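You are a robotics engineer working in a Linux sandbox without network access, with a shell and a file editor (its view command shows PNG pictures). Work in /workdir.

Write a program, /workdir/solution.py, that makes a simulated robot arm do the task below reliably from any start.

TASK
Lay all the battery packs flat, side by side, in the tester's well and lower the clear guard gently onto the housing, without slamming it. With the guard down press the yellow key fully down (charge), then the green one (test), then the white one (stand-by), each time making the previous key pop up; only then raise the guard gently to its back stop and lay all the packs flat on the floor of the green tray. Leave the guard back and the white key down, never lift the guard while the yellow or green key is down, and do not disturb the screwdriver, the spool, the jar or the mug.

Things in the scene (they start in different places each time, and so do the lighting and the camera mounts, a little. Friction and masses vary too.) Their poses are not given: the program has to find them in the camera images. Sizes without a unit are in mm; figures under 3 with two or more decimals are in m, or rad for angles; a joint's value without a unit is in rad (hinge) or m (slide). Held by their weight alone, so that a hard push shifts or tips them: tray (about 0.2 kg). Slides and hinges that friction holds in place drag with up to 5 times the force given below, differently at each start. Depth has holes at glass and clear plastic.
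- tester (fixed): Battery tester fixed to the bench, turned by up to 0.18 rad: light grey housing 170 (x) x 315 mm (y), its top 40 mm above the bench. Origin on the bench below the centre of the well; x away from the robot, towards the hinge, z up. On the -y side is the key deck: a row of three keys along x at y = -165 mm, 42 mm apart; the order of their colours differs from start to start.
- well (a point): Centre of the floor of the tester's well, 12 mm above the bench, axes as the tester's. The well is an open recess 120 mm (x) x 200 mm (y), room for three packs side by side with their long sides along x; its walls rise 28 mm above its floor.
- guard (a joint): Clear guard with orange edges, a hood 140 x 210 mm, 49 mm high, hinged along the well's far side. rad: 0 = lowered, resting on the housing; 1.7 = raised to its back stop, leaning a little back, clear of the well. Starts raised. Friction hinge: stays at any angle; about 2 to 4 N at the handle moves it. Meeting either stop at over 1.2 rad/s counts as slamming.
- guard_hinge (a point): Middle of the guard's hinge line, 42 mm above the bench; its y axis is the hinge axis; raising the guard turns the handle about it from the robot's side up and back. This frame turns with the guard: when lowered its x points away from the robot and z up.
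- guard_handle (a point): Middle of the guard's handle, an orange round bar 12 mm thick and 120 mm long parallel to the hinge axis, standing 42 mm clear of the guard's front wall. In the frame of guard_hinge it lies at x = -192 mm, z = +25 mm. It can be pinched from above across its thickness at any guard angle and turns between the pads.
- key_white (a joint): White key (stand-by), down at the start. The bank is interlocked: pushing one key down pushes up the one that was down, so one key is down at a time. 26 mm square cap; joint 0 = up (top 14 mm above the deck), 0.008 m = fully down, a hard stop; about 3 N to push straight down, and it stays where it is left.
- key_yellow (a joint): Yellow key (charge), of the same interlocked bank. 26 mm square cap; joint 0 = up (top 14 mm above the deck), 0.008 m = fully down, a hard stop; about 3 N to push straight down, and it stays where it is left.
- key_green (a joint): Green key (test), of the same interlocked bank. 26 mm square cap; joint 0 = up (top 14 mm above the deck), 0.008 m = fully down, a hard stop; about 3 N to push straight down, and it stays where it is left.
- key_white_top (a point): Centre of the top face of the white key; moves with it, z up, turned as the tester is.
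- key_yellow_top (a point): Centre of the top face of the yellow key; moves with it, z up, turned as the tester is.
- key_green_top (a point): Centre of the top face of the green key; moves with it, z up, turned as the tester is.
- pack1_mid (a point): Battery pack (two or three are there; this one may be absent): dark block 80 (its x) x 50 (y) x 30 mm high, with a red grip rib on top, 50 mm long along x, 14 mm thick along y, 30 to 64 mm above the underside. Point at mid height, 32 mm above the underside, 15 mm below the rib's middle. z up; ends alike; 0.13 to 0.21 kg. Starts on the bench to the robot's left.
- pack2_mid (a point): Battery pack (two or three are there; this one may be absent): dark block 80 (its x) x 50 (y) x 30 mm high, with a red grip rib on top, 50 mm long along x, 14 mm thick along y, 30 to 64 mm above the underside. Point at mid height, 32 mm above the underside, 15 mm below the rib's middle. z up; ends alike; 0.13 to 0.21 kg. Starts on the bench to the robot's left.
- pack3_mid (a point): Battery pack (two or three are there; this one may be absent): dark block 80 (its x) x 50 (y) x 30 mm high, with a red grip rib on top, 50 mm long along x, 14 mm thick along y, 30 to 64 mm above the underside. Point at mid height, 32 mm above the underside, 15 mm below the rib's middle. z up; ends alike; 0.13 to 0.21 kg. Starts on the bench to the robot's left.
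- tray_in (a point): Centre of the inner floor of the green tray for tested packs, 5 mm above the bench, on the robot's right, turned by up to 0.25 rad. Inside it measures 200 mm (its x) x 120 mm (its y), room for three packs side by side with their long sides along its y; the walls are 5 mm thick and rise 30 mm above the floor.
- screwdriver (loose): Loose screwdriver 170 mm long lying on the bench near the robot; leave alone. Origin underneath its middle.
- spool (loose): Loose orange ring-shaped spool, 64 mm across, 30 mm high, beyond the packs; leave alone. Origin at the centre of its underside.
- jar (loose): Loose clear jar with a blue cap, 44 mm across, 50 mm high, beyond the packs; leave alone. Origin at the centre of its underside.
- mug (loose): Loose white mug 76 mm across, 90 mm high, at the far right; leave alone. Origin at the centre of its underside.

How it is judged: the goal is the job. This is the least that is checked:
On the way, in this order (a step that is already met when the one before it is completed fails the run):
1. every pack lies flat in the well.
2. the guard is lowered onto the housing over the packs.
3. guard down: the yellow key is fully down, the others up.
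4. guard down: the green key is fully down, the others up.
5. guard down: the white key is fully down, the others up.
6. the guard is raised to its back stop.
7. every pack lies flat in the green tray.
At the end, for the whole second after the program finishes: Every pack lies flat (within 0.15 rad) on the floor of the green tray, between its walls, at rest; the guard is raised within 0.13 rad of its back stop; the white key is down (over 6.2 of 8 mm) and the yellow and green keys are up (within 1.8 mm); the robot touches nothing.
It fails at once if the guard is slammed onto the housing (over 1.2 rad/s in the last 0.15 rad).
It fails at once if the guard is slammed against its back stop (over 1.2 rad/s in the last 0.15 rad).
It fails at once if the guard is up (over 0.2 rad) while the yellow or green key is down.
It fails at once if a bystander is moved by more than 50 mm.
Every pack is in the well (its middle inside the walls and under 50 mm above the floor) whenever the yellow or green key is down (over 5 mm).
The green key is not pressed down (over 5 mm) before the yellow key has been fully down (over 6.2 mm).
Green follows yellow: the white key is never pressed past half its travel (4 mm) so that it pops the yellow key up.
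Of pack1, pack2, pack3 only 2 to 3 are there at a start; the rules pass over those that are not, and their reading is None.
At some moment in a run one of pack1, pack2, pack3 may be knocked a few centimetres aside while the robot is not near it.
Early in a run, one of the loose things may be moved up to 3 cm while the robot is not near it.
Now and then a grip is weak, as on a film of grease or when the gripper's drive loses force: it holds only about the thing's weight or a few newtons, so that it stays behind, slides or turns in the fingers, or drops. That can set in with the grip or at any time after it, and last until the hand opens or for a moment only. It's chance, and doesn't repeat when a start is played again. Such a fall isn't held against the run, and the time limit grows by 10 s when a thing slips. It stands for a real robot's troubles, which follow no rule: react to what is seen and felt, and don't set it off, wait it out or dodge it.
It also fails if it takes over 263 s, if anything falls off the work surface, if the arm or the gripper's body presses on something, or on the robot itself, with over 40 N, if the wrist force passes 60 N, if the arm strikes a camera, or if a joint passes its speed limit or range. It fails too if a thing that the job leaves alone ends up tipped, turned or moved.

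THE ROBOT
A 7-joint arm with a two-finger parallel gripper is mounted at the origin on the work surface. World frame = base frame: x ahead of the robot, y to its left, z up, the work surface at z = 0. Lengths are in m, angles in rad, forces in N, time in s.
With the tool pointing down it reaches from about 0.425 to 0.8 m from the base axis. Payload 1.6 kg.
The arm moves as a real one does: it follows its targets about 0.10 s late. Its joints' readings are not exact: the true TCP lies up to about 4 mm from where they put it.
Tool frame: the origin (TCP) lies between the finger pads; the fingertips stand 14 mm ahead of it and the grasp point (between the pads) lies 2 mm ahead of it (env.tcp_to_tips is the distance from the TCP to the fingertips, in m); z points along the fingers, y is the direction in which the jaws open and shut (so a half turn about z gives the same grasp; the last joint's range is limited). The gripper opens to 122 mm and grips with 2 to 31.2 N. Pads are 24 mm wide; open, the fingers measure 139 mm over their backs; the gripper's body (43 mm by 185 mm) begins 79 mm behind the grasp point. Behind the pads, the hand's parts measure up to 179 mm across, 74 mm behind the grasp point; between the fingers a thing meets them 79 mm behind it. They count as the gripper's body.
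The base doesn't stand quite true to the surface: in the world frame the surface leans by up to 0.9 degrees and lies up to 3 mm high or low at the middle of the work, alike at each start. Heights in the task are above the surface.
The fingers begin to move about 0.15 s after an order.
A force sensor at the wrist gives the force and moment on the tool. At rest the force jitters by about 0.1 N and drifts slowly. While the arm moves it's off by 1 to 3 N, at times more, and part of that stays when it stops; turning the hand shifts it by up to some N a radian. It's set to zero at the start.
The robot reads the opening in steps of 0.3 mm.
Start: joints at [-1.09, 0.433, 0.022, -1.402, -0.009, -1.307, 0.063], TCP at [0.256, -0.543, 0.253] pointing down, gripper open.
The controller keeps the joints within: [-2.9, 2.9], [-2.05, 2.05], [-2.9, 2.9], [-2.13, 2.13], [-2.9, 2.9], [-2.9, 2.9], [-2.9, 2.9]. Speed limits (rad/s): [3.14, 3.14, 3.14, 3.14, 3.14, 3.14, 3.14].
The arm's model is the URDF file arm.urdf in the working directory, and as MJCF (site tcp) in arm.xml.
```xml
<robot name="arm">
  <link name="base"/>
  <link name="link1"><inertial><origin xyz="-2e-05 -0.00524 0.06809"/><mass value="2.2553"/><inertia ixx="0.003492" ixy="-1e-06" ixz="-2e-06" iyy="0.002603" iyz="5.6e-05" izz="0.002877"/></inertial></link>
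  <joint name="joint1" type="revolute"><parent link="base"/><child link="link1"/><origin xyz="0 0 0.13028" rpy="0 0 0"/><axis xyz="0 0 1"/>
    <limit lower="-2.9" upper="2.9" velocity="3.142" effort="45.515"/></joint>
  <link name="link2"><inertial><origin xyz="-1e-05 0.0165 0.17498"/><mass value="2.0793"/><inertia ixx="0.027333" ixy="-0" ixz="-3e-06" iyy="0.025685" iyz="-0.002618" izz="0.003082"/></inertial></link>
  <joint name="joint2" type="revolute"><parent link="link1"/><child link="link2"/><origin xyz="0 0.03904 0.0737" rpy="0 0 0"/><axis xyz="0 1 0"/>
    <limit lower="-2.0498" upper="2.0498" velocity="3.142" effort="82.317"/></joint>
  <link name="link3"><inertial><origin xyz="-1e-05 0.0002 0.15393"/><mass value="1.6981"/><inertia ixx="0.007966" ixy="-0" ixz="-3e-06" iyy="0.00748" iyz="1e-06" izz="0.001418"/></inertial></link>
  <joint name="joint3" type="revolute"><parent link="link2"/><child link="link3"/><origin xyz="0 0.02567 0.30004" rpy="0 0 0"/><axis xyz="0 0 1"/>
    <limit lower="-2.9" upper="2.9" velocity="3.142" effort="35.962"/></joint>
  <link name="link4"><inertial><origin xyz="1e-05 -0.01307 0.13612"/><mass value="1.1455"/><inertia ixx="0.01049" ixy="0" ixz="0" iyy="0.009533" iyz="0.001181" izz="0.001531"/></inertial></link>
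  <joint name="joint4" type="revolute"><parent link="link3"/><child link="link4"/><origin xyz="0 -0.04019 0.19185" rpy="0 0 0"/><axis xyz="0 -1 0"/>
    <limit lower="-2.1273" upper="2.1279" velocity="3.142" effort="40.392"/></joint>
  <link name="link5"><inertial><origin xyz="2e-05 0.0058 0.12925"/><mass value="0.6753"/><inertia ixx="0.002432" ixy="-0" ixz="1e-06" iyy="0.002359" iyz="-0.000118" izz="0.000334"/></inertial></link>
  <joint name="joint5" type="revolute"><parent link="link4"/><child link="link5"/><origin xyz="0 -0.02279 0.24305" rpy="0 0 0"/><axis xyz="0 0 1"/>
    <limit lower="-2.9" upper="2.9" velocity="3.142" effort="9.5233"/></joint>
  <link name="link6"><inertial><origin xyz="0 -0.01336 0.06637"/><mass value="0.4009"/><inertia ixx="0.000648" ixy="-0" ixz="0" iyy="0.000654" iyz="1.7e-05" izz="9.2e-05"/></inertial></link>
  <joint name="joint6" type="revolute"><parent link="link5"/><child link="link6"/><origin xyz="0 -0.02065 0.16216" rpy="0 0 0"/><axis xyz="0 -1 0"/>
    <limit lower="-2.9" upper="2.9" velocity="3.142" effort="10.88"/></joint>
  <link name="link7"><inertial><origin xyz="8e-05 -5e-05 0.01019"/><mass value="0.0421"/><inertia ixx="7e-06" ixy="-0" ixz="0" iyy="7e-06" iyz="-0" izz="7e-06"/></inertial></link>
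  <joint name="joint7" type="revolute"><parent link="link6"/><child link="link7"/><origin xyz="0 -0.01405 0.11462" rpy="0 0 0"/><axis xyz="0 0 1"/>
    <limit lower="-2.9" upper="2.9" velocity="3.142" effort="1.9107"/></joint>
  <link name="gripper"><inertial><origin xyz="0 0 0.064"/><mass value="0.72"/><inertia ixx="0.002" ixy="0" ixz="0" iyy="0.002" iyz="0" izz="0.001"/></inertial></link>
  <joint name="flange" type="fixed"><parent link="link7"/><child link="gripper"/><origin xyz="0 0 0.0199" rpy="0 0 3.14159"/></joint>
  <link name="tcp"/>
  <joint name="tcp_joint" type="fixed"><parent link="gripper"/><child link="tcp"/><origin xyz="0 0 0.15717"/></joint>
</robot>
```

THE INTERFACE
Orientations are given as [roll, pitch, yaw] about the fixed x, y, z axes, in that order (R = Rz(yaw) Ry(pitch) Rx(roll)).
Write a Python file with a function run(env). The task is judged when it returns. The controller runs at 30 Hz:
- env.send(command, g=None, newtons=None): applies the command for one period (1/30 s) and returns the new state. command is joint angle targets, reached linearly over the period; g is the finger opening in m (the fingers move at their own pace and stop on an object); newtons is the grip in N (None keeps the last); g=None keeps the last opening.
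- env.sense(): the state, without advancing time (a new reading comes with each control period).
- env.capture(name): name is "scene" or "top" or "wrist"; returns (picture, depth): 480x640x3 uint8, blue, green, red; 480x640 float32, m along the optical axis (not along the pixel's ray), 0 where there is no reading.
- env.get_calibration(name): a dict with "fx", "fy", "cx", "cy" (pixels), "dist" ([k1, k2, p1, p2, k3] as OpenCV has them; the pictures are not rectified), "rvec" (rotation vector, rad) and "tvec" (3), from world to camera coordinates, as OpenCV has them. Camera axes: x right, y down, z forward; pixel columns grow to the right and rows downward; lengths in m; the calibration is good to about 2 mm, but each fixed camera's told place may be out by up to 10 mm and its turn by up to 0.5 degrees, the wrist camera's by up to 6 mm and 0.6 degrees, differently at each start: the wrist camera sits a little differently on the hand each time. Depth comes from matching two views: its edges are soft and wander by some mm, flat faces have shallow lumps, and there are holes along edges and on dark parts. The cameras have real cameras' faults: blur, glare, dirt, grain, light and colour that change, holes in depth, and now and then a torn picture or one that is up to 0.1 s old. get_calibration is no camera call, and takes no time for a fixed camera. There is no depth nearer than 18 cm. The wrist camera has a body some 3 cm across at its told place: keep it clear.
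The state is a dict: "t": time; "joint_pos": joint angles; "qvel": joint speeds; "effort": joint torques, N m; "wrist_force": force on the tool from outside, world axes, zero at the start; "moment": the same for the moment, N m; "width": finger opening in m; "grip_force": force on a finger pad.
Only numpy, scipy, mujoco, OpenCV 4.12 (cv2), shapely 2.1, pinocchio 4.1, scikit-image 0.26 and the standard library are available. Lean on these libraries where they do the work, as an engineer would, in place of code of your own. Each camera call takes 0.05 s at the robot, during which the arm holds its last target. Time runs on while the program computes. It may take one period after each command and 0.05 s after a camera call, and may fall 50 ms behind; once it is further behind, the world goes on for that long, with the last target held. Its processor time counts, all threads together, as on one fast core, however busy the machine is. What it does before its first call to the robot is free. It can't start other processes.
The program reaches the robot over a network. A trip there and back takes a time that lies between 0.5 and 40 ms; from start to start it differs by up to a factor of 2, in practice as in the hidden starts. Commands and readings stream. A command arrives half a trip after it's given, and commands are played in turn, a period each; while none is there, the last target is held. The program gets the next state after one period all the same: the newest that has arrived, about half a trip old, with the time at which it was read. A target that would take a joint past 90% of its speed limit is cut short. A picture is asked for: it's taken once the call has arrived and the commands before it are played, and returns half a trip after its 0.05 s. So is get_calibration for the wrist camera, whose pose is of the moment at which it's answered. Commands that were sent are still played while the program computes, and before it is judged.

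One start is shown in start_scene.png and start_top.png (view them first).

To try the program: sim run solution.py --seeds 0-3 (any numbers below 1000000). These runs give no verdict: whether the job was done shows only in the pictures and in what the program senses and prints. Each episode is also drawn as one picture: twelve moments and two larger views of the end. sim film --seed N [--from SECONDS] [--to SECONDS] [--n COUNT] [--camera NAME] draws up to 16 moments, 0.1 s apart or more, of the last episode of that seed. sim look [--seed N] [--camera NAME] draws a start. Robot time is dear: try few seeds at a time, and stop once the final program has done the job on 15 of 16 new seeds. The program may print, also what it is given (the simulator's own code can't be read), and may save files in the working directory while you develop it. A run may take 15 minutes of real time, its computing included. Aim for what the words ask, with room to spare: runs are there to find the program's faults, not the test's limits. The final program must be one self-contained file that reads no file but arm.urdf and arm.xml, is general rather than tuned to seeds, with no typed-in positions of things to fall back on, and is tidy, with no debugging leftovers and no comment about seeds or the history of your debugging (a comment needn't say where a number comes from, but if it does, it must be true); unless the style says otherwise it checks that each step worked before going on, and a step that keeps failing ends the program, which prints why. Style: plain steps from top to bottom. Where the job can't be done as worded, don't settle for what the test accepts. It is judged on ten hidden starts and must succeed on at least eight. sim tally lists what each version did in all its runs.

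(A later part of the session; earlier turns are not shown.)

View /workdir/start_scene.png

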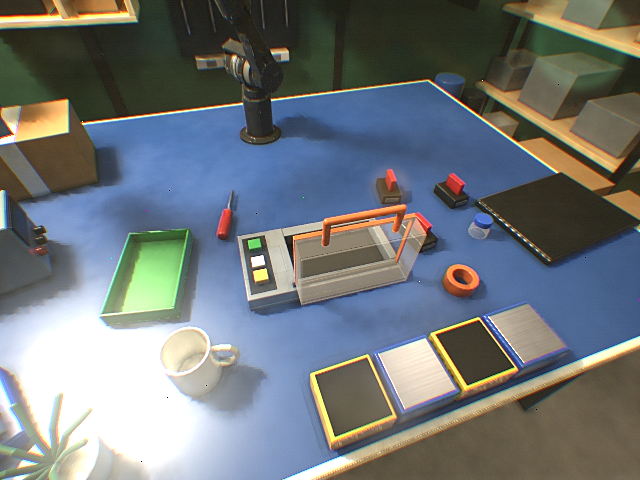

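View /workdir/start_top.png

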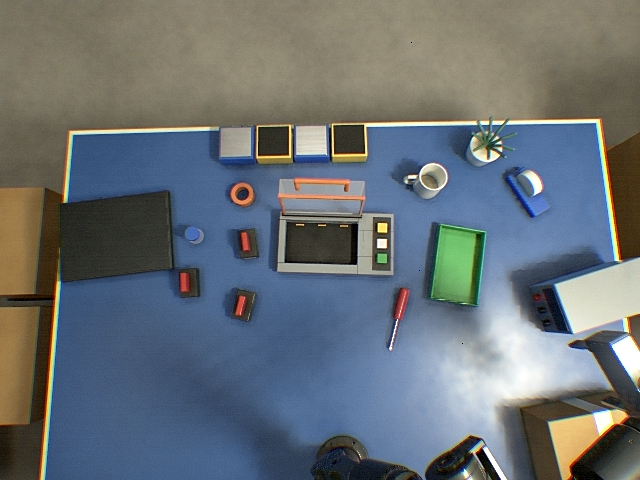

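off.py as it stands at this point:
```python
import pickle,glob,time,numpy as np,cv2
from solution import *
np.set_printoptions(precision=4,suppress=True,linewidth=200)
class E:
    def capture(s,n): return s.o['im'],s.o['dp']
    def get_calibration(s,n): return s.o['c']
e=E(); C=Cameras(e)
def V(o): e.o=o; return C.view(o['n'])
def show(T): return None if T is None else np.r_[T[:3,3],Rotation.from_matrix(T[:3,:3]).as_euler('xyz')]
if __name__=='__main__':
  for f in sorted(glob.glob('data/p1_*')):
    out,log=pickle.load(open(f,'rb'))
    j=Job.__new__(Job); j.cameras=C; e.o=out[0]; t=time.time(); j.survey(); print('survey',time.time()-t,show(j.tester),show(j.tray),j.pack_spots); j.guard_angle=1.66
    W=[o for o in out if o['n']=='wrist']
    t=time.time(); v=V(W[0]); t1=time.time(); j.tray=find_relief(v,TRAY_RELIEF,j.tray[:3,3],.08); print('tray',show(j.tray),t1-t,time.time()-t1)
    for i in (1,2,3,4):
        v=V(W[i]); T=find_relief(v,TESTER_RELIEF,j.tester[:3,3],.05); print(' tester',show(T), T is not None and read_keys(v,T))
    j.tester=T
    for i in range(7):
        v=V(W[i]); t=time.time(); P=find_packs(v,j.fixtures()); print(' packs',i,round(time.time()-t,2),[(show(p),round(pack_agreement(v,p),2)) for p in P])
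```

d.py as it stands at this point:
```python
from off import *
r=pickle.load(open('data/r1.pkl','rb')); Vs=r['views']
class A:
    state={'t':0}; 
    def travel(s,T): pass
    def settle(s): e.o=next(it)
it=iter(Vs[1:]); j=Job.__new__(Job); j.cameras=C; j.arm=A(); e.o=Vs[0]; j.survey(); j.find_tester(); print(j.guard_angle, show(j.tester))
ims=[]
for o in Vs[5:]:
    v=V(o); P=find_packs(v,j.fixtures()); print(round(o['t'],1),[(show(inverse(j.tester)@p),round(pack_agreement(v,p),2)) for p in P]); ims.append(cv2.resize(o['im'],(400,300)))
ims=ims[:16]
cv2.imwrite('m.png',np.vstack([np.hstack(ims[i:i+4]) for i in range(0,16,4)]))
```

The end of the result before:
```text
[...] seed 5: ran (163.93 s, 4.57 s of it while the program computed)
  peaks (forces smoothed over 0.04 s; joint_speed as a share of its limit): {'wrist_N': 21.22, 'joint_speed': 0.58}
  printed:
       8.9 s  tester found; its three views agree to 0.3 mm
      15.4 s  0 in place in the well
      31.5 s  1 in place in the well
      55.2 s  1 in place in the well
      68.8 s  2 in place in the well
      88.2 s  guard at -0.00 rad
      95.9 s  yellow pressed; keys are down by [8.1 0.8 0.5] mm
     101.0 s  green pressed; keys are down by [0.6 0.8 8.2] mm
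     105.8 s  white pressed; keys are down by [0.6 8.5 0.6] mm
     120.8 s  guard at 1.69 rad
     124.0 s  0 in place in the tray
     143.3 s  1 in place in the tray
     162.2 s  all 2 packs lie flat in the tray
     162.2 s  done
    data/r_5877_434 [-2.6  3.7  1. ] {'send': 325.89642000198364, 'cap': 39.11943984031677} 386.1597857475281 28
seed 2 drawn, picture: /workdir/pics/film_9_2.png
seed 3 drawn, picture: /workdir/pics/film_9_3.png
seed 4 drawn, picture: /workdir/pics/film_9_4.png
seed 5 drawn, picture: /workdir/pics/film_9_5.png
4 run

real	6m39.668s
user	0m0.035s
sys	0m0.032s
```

```bash
cd /workdir; cat > d.py <<'E'
from off import *
import sys,plot
def load(n):
    r=pickle.load(open(f'data/r_{n}.pkl','rb')); r['views']=sum([pickle.load(open(f,'rb')) for f in sorted(glob.glob(f'data/r_{n}.v*'))],[]); return r
def job(r):
    j=Job.__new__(Job); j.cameras=C; C.mount=r['mount']; j.tester=r['tester']; j.tray=r['tray']; j.guard_angle=1.65; return j
if __name__=='__main__':
    n=sys.argv[1]; a,b=map(float,sys.argv[2:4]); r=load(n); j=job(r); ims=[]
    for o in r['views']:
        if a<=o['t']<=b and o['n']=='wrist':
            v=V(o); P=find_packs(v,j.fixtures()); print(round(o['t'],1),[(show(inverse(j.tester)@p).round(3),float(round(pack_agreement(v,p),2))) for p in P]); im=o['im'].copy()
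            for p in P:
                px=cv2.projectPoints(to_local(v.camera,to_world(p,PACK_SURFACE[0][::3])),np.zeros(3),np.zeros(3),*v.lens)[0][:,0]
                for q in px: cv2.circle(im,(int(q[0]),int(q[1])),1,(0,255,255),-1)
            cv2.putText(im,str(round(o['t'],1)),(5,25),0,.9,(255,255,255),2); ims.append(cv2.resize(im,(480,360)))
    ims=ims[:16]; ims+=[ims[0]*0]*(-len(ims)%4)
    cv2.imwrite(f'm_{sys.argv[4]}.png',np.vstack([np.hstack(ims[i:i+4]) for i in range(0,len(ims),4)])); plot.steps(r,a,b,f'p_{sys.argv[4]}.png')
E
python d.py 5803_419 14 80 a; echo; python d.py 5623_208 14 52 b; echo;  python d.py 5722_253 14 72 c; echo; python d.py 5877_434 14 72 d
```

View /workdir/m_a.png

View /workdir/m_c.png

View /workdir/p_c.png

```text
15.5 [(array([-0.019,  0.201, -0.001,  0.023, -0.007,  0.672]), 0.93)]
19.1 [(array([-0.023,  0.198, -0.002,  0.003,  0.001,  0.587]), 1.0), (array([-0.184,  0.177, -0.001,  0.008, -0.003,  2.662]), 0.63)]
31.6 [(array([-0.005, -0.061,  0.011,  0.003, -0.001, -3.135]), 0.9)]
33.9 [(array([-0.006, -0.059,  0.01 , -0.001, -0.004,  3.112]), 0.89), (array([-0.185,  0.178, -0.001,  0.006, -0.004,  2.665]), 0.93)]
38.7 [(array([-0.183,  0.175, -0.001, -0.001, -0.002,  2.68 ]), 1.0)]
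51.4 [(array([-0.004, -0.06 ,  0.011,  0.004, -0.002,  0.017]), 0.9), (array([-0.002,  0.   ,  0.011, -0.004,  0.005, -0.018]), 0.99)]
53.8 [(array([-0.006, -0.059,  0.01 , -0.008, -0.002,  3.118]), 0.88), (array([-0.022,  0.029,  0.01 , -0.005,  0.005,  0.073]), 0.99)]
56.7 [(array([-0.004, -0.061,  0.011, -0.003,  0.001,  3.142]), 1.0), (array([-0.021,  0.027,  0.011, -0.001,  0.001,  0.039]), 1.0)]
67.7 [(array([-0.004, -0.06 ,  0.011,  0.   , -0.   , -0.005]), 0.91), (array([-0.001,  0.064,  0.011,  0.001, -0.001, -3.129]), 0.96)]
70.1 [(array([-0.007, -0.059,  0.01 , -0.015, -0.002,  3.141]), 0.87), (array([-0.004,  0.064,  0.01 ,  0.005,  0.003, -3.133]), 0.99)]
72.3 [(array([-0.004,  0.064,  0.011,  0.001,  0.005,  0.024]), 0.68), (array([-0.006, -0.06 ,  0.01 ,  0.001,  0.003,  0.002]), 0.75)]
74.7 [(array([-0.004, -0.061,  0.011,  0.   , -0.001, -3.127]), 0.98), (array([-0.001,  0.064,  0.011, -0.008, -0.002, -3.136]), 1.0)]
77.0 [(array([-0.004,  0.065,  0.01 , -0.01 , -0.005, -3.133]), 0.98)]
79.1 [(array([-0.005,  0.064,  0.01 ,  0.009,  0.005,  0.023]), 0.75)]

15.0 [(array([-0.142,  0.255, -0.   , -0.001, -0.002, -0.103]), 0.86), (array([ 0.027,  0.221, -0.   , -0.006, -0.003,  2.787]), 0.93)]
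19.6 [(array([ 0.025,  0.222, -0.003,  0.   ,  0.002, -0.378]), 0.99)]
37.1 [(array([-0.143,  0.255, -0.   ,  0.011,  0.014, -0.087]), 0.83), (array([-0.021,  0.007,  0.011, -0.001,  0.004, -0.004]), 1.0)]
39.4 [(array([-0.021,  0.007,  0.011, -0.   ,  0.001, -0.006]), 1.0)]
49.5 [(array([-0.142,  0.255, -0.   , -0.001,  0.005, -0.086]), 0.85), (array([-0.002,  0.   ,  0.011,  0.002, -0.002,  0.025]), 1.0)]

15.4 []
18.8 []
21.6 [(array([-0.164,  0.229, -0.002,  0.003, -0.007,  3.024]), 0.91), (array([-0.107,  0.354, -0.002,  0.01 ,  0.004,  0.109]), 1.0)]
26.9 [(array([-0.163,  0.227, -0.002,  0.001,  0.002, -0.139]), 1.0)]
45.0 [(array([-0.002, -0.061,  0.011, -0.006,  0.002, -0.015]), 0.96)]
47.9 []
50.6 [(array([-0.107,  0.354, -0.002,  0.005,  0.007,  0.127]), 0.99)]
53.0 [(array([-0.106,  0.352, -0.003,  0.001,  0.005,  0.097]), 1.0)]
65.0 [(array([-0.002, -0.06 ,  0.011,  0.005, -0.003,  3.131]), 0.96), (array([-0.003,  0.   ,  0.011,  0.001, -0.   ,  0.009]), 0.97)]
68.3 []
70.9 []

15.5 [(array([-0.017,  0.232, -0.   ,  0.001,  0.002,  0.321]), 0.96)]
19.0 [(array([-0.021,  0.232, -0.002, -0.001,  0.003,  0.331]), 0.99)]
31.6 [(array([-0.003, -0.061,  0.011,  0.002, -0.001,  3.123]), 0.93)]
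33.9 [(array([-0.203,  0.204, -0.002,  0.   ,  0.006, -0.26 ]), 0.85)]
37.0 [(array([-0.203,  0.203, -0.001,  0.001, -0.004,  2.89 ]), 0.99)]
55.3 [(array([ 0.005, -0.073,  0.011, -0.002,  0.002,  3.107]), 0.97), (array([-0.004,  0.001,  0.011,  0.001, -0.001,  0.023]), 0.98)]
58.1 [(array([-0.002,  0.001,  0.012, -0.007, -0.003,  3.137]), 0.93), (array([ 0.007, -0.074,  0.012,  0.   ,  0.   ,  3.12 ]), 1.0)]
68.9 [(array([-0.004, -0.06 ,  0.011,  0.004, -0.003, -3.136]), 0.95), (array([-0.004,  0.001,  0.011,  0.001, -0.003,  0.026]), 0.98)]
71.4 [(array([-0.007,  0.003,  0.009, -0.   , -0.006, -3.138]), 0.94)]
Traceback (most recent call last):
  File "/workdir/d.py", line 17, in <module>
    cv2.imwrite(f'm_{sys.argv[4]}.png',np.vstack([np.hstack(ims[i:i+4]) for i in range(0,len(ims),4)])); plot.steps(r,a,b,f'p_{sys.argv[4]}.png')
                                                                                                         ~~~~~~~~~~^^^^^^^^^^^^^^^^^^^^^^^^^^^^^^
  File "/workdir/plot.py", line 17, in steps
    plot(t,[('pos',P-[.5,0,0]),('err mm',np.clip((Q-P)*1000,-10,10)),('F',[s[2]['wrist_force'] for s in S]),('width',[s[2]['width'] for s in S]),('grip',[s[2]['grip_force'] for s in S])],name)
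    ~~~~^^^^^^^^^^^^^^^^^^^^^^^^^^^^^^^^^^^^^^^^^^^^^^^^^^^^^^^^^^^^^^^^^^^^^^^^^^^^^^^^^^^^^^^^^^^^^^^^^^^^^^^^^^^^^^^^^^^^^^^^^^^^^^^^^^^^^^^^^^^^^^^^^^^^^^^^^^^^^^^^^^^^^^^^^^^^^^^^^^^^^^^^
  File "/workdir/plot.py", line 8, in plot
    x=int((s-t[0])/(t[-1]-t[0])*W); im[:,x]=220; cv2.putText(im,str(s),(x,195),0,.35,(0,0,0))
                                    ~~^^^^^
IndexError: index 1900 is out of bounds for axis 1 with size 1900
Traceback (most recent call last):
  File "/workdir/d.py", line 17, in <module>
    cv2.imwrite(f'm_{sys.argv[4]}.png',np.vstack([np.hstack(ims[i:i+4]) for i in range(0,len(ims),4)])); plot.steps(r,a,b,f'p_{sys.argv[4]}.png')
                                                                                                         ~~~~~~~~~~^^^^^^^^^^^^^^^^^^^^^^^^^^^^^^
  File "/workdir/plot.py", line 17, in steps
    plot(t,[('pos',P-[.5,0,0]),('err mm',np.clip((Q-P)*1000,-10,10)),('F',[s[2]['wrist_force'] for s in S]),('width',[s[2]['width'] for s in S]),('grip',[s[2]['grip_force'] for s in S])],name)
    ~~~~^^^^^^^^^^^^^^^^^^^^^^^^^^^^^^^^^^^^^^^^^^^^^^^^^^^^^^^^^^^^^^^^^^^^^^^^^^^^^^^^^^^^^^^^^^^^^^^^^^^^^^^^^^^^^^^^^^^^^^^^^^^^^^^^^^^^^^^^^^^^^^^^^^^^^^^^^^^^^^^^^^^^^^^^^^^^^^^^^^^^^^^^
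  File "/workdir/plot.py", line 8, in plot
    x=int((s-t[0])/(t[-1]-t[0])*W); im[:,x]=220; cv2.putText(im,str(s),(x,195),0,.35,(0,0,0))
                                    ~~^^^^^
IndexError: index 1900 is out of bounds for axis 1 with size 1900
```

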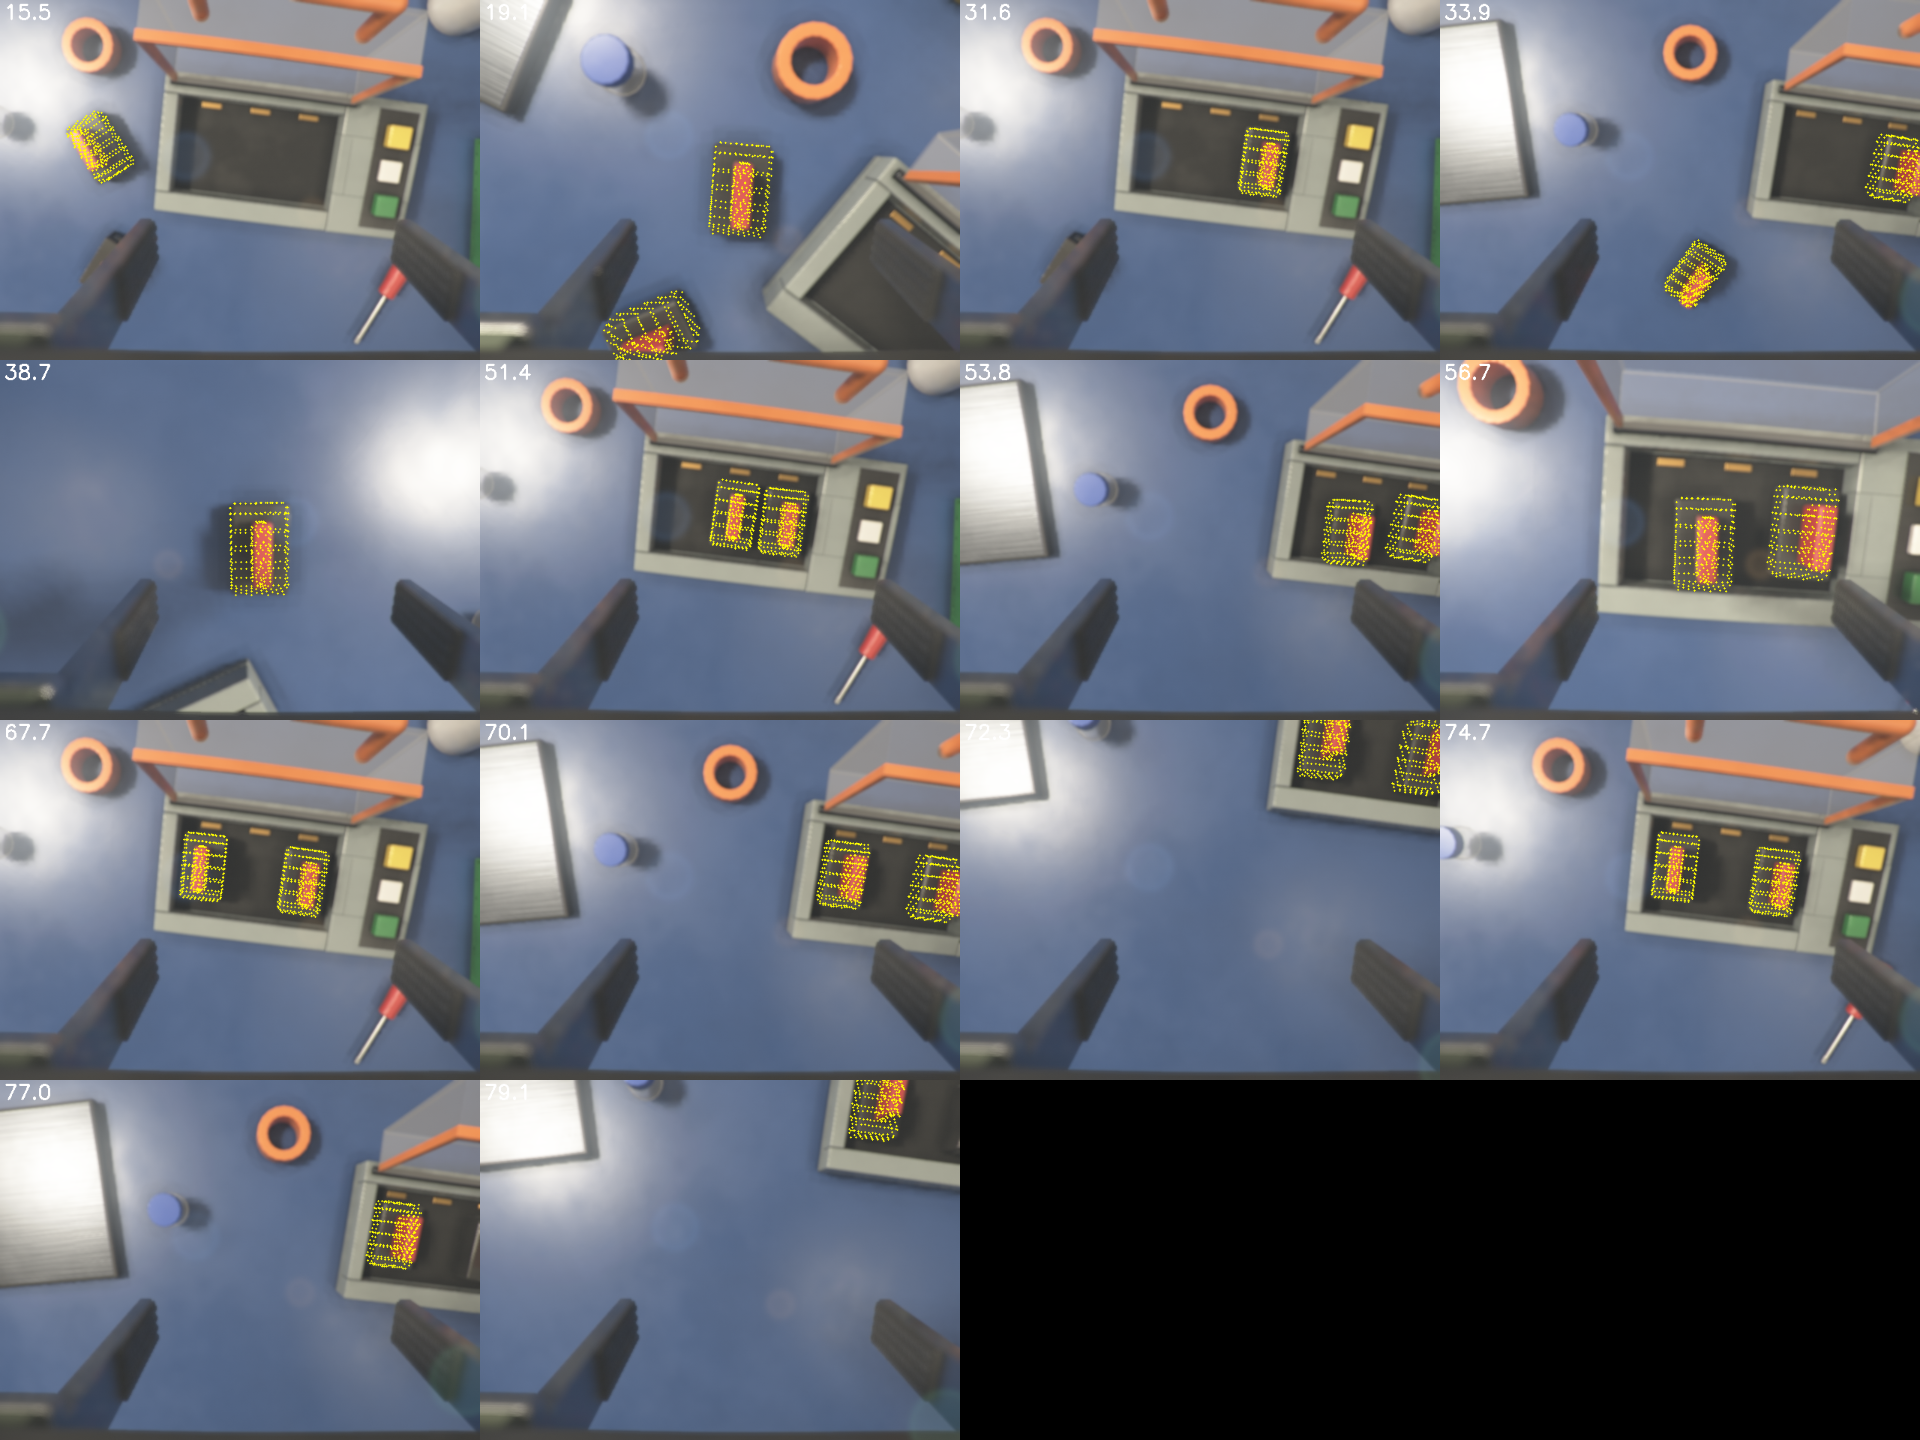

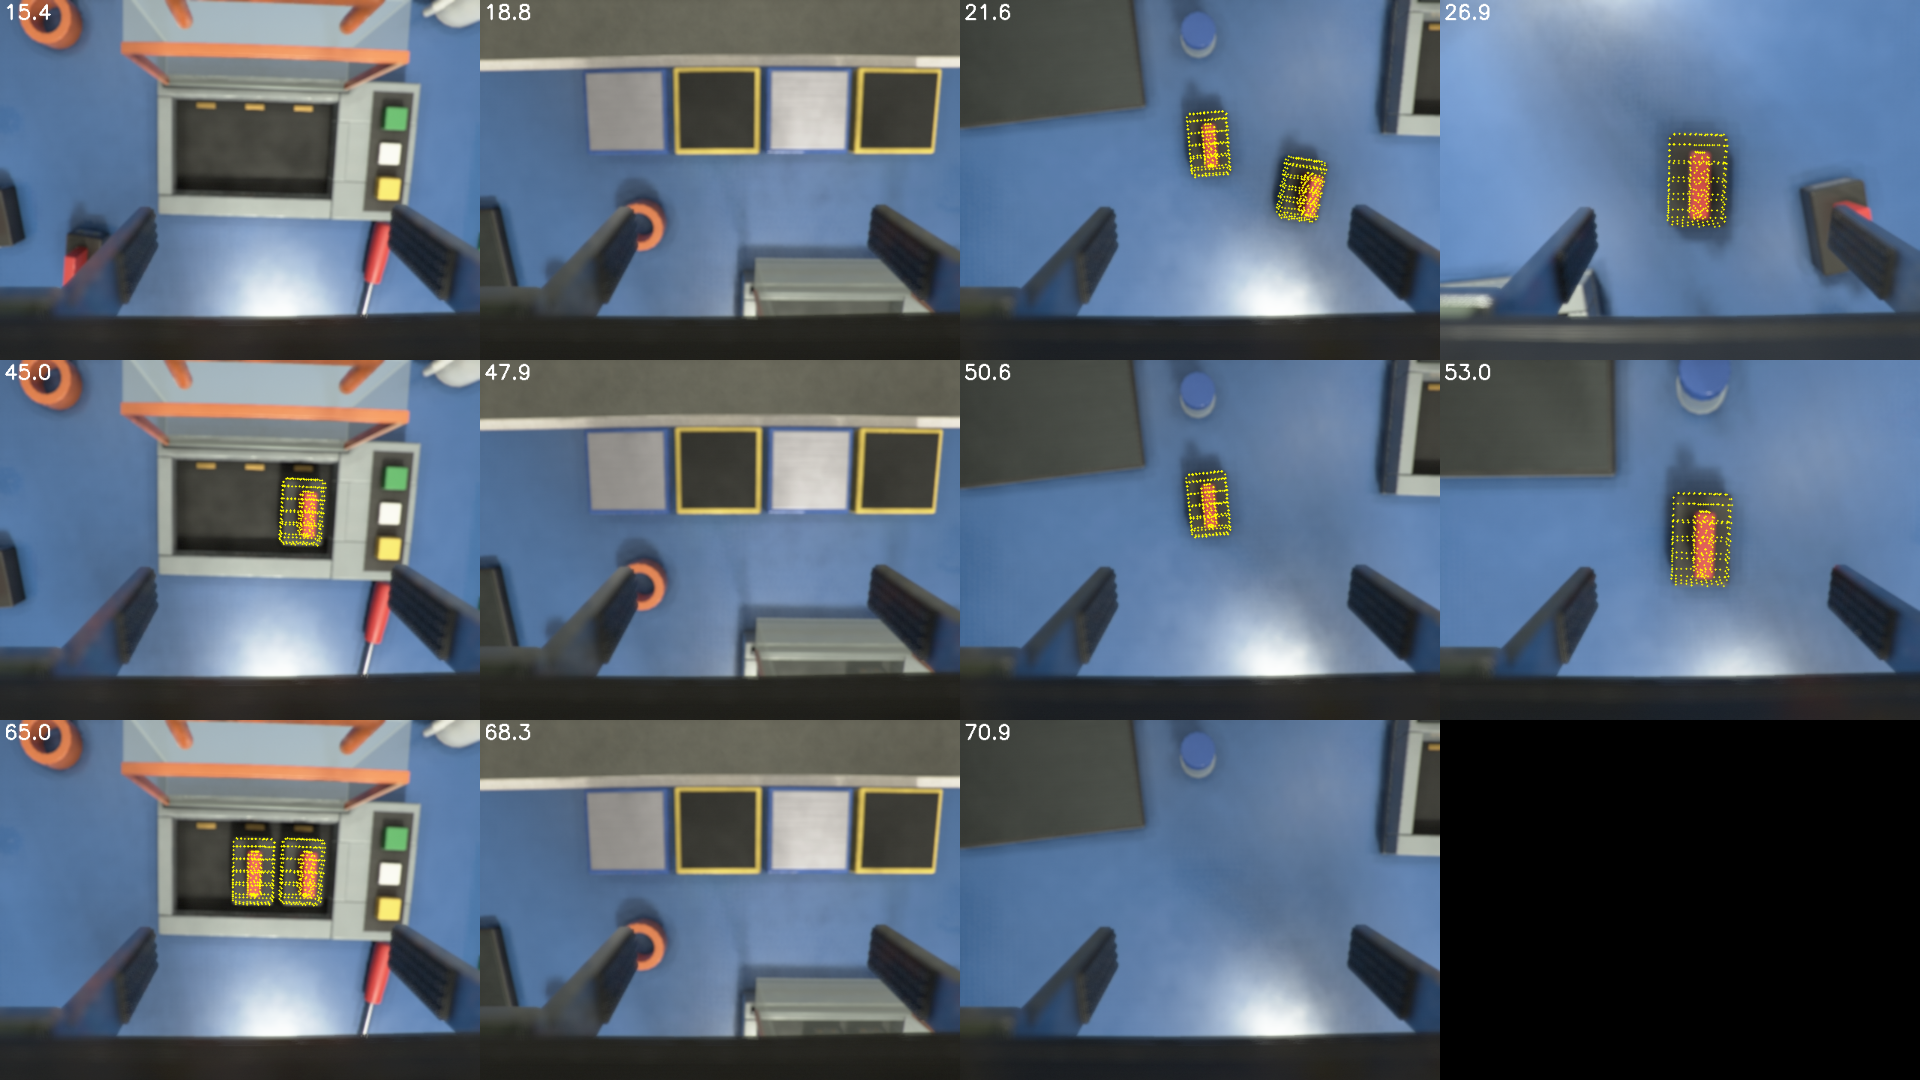

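```text
The path /workdir/p_c.png does not exist. Please provide a valid path.
```

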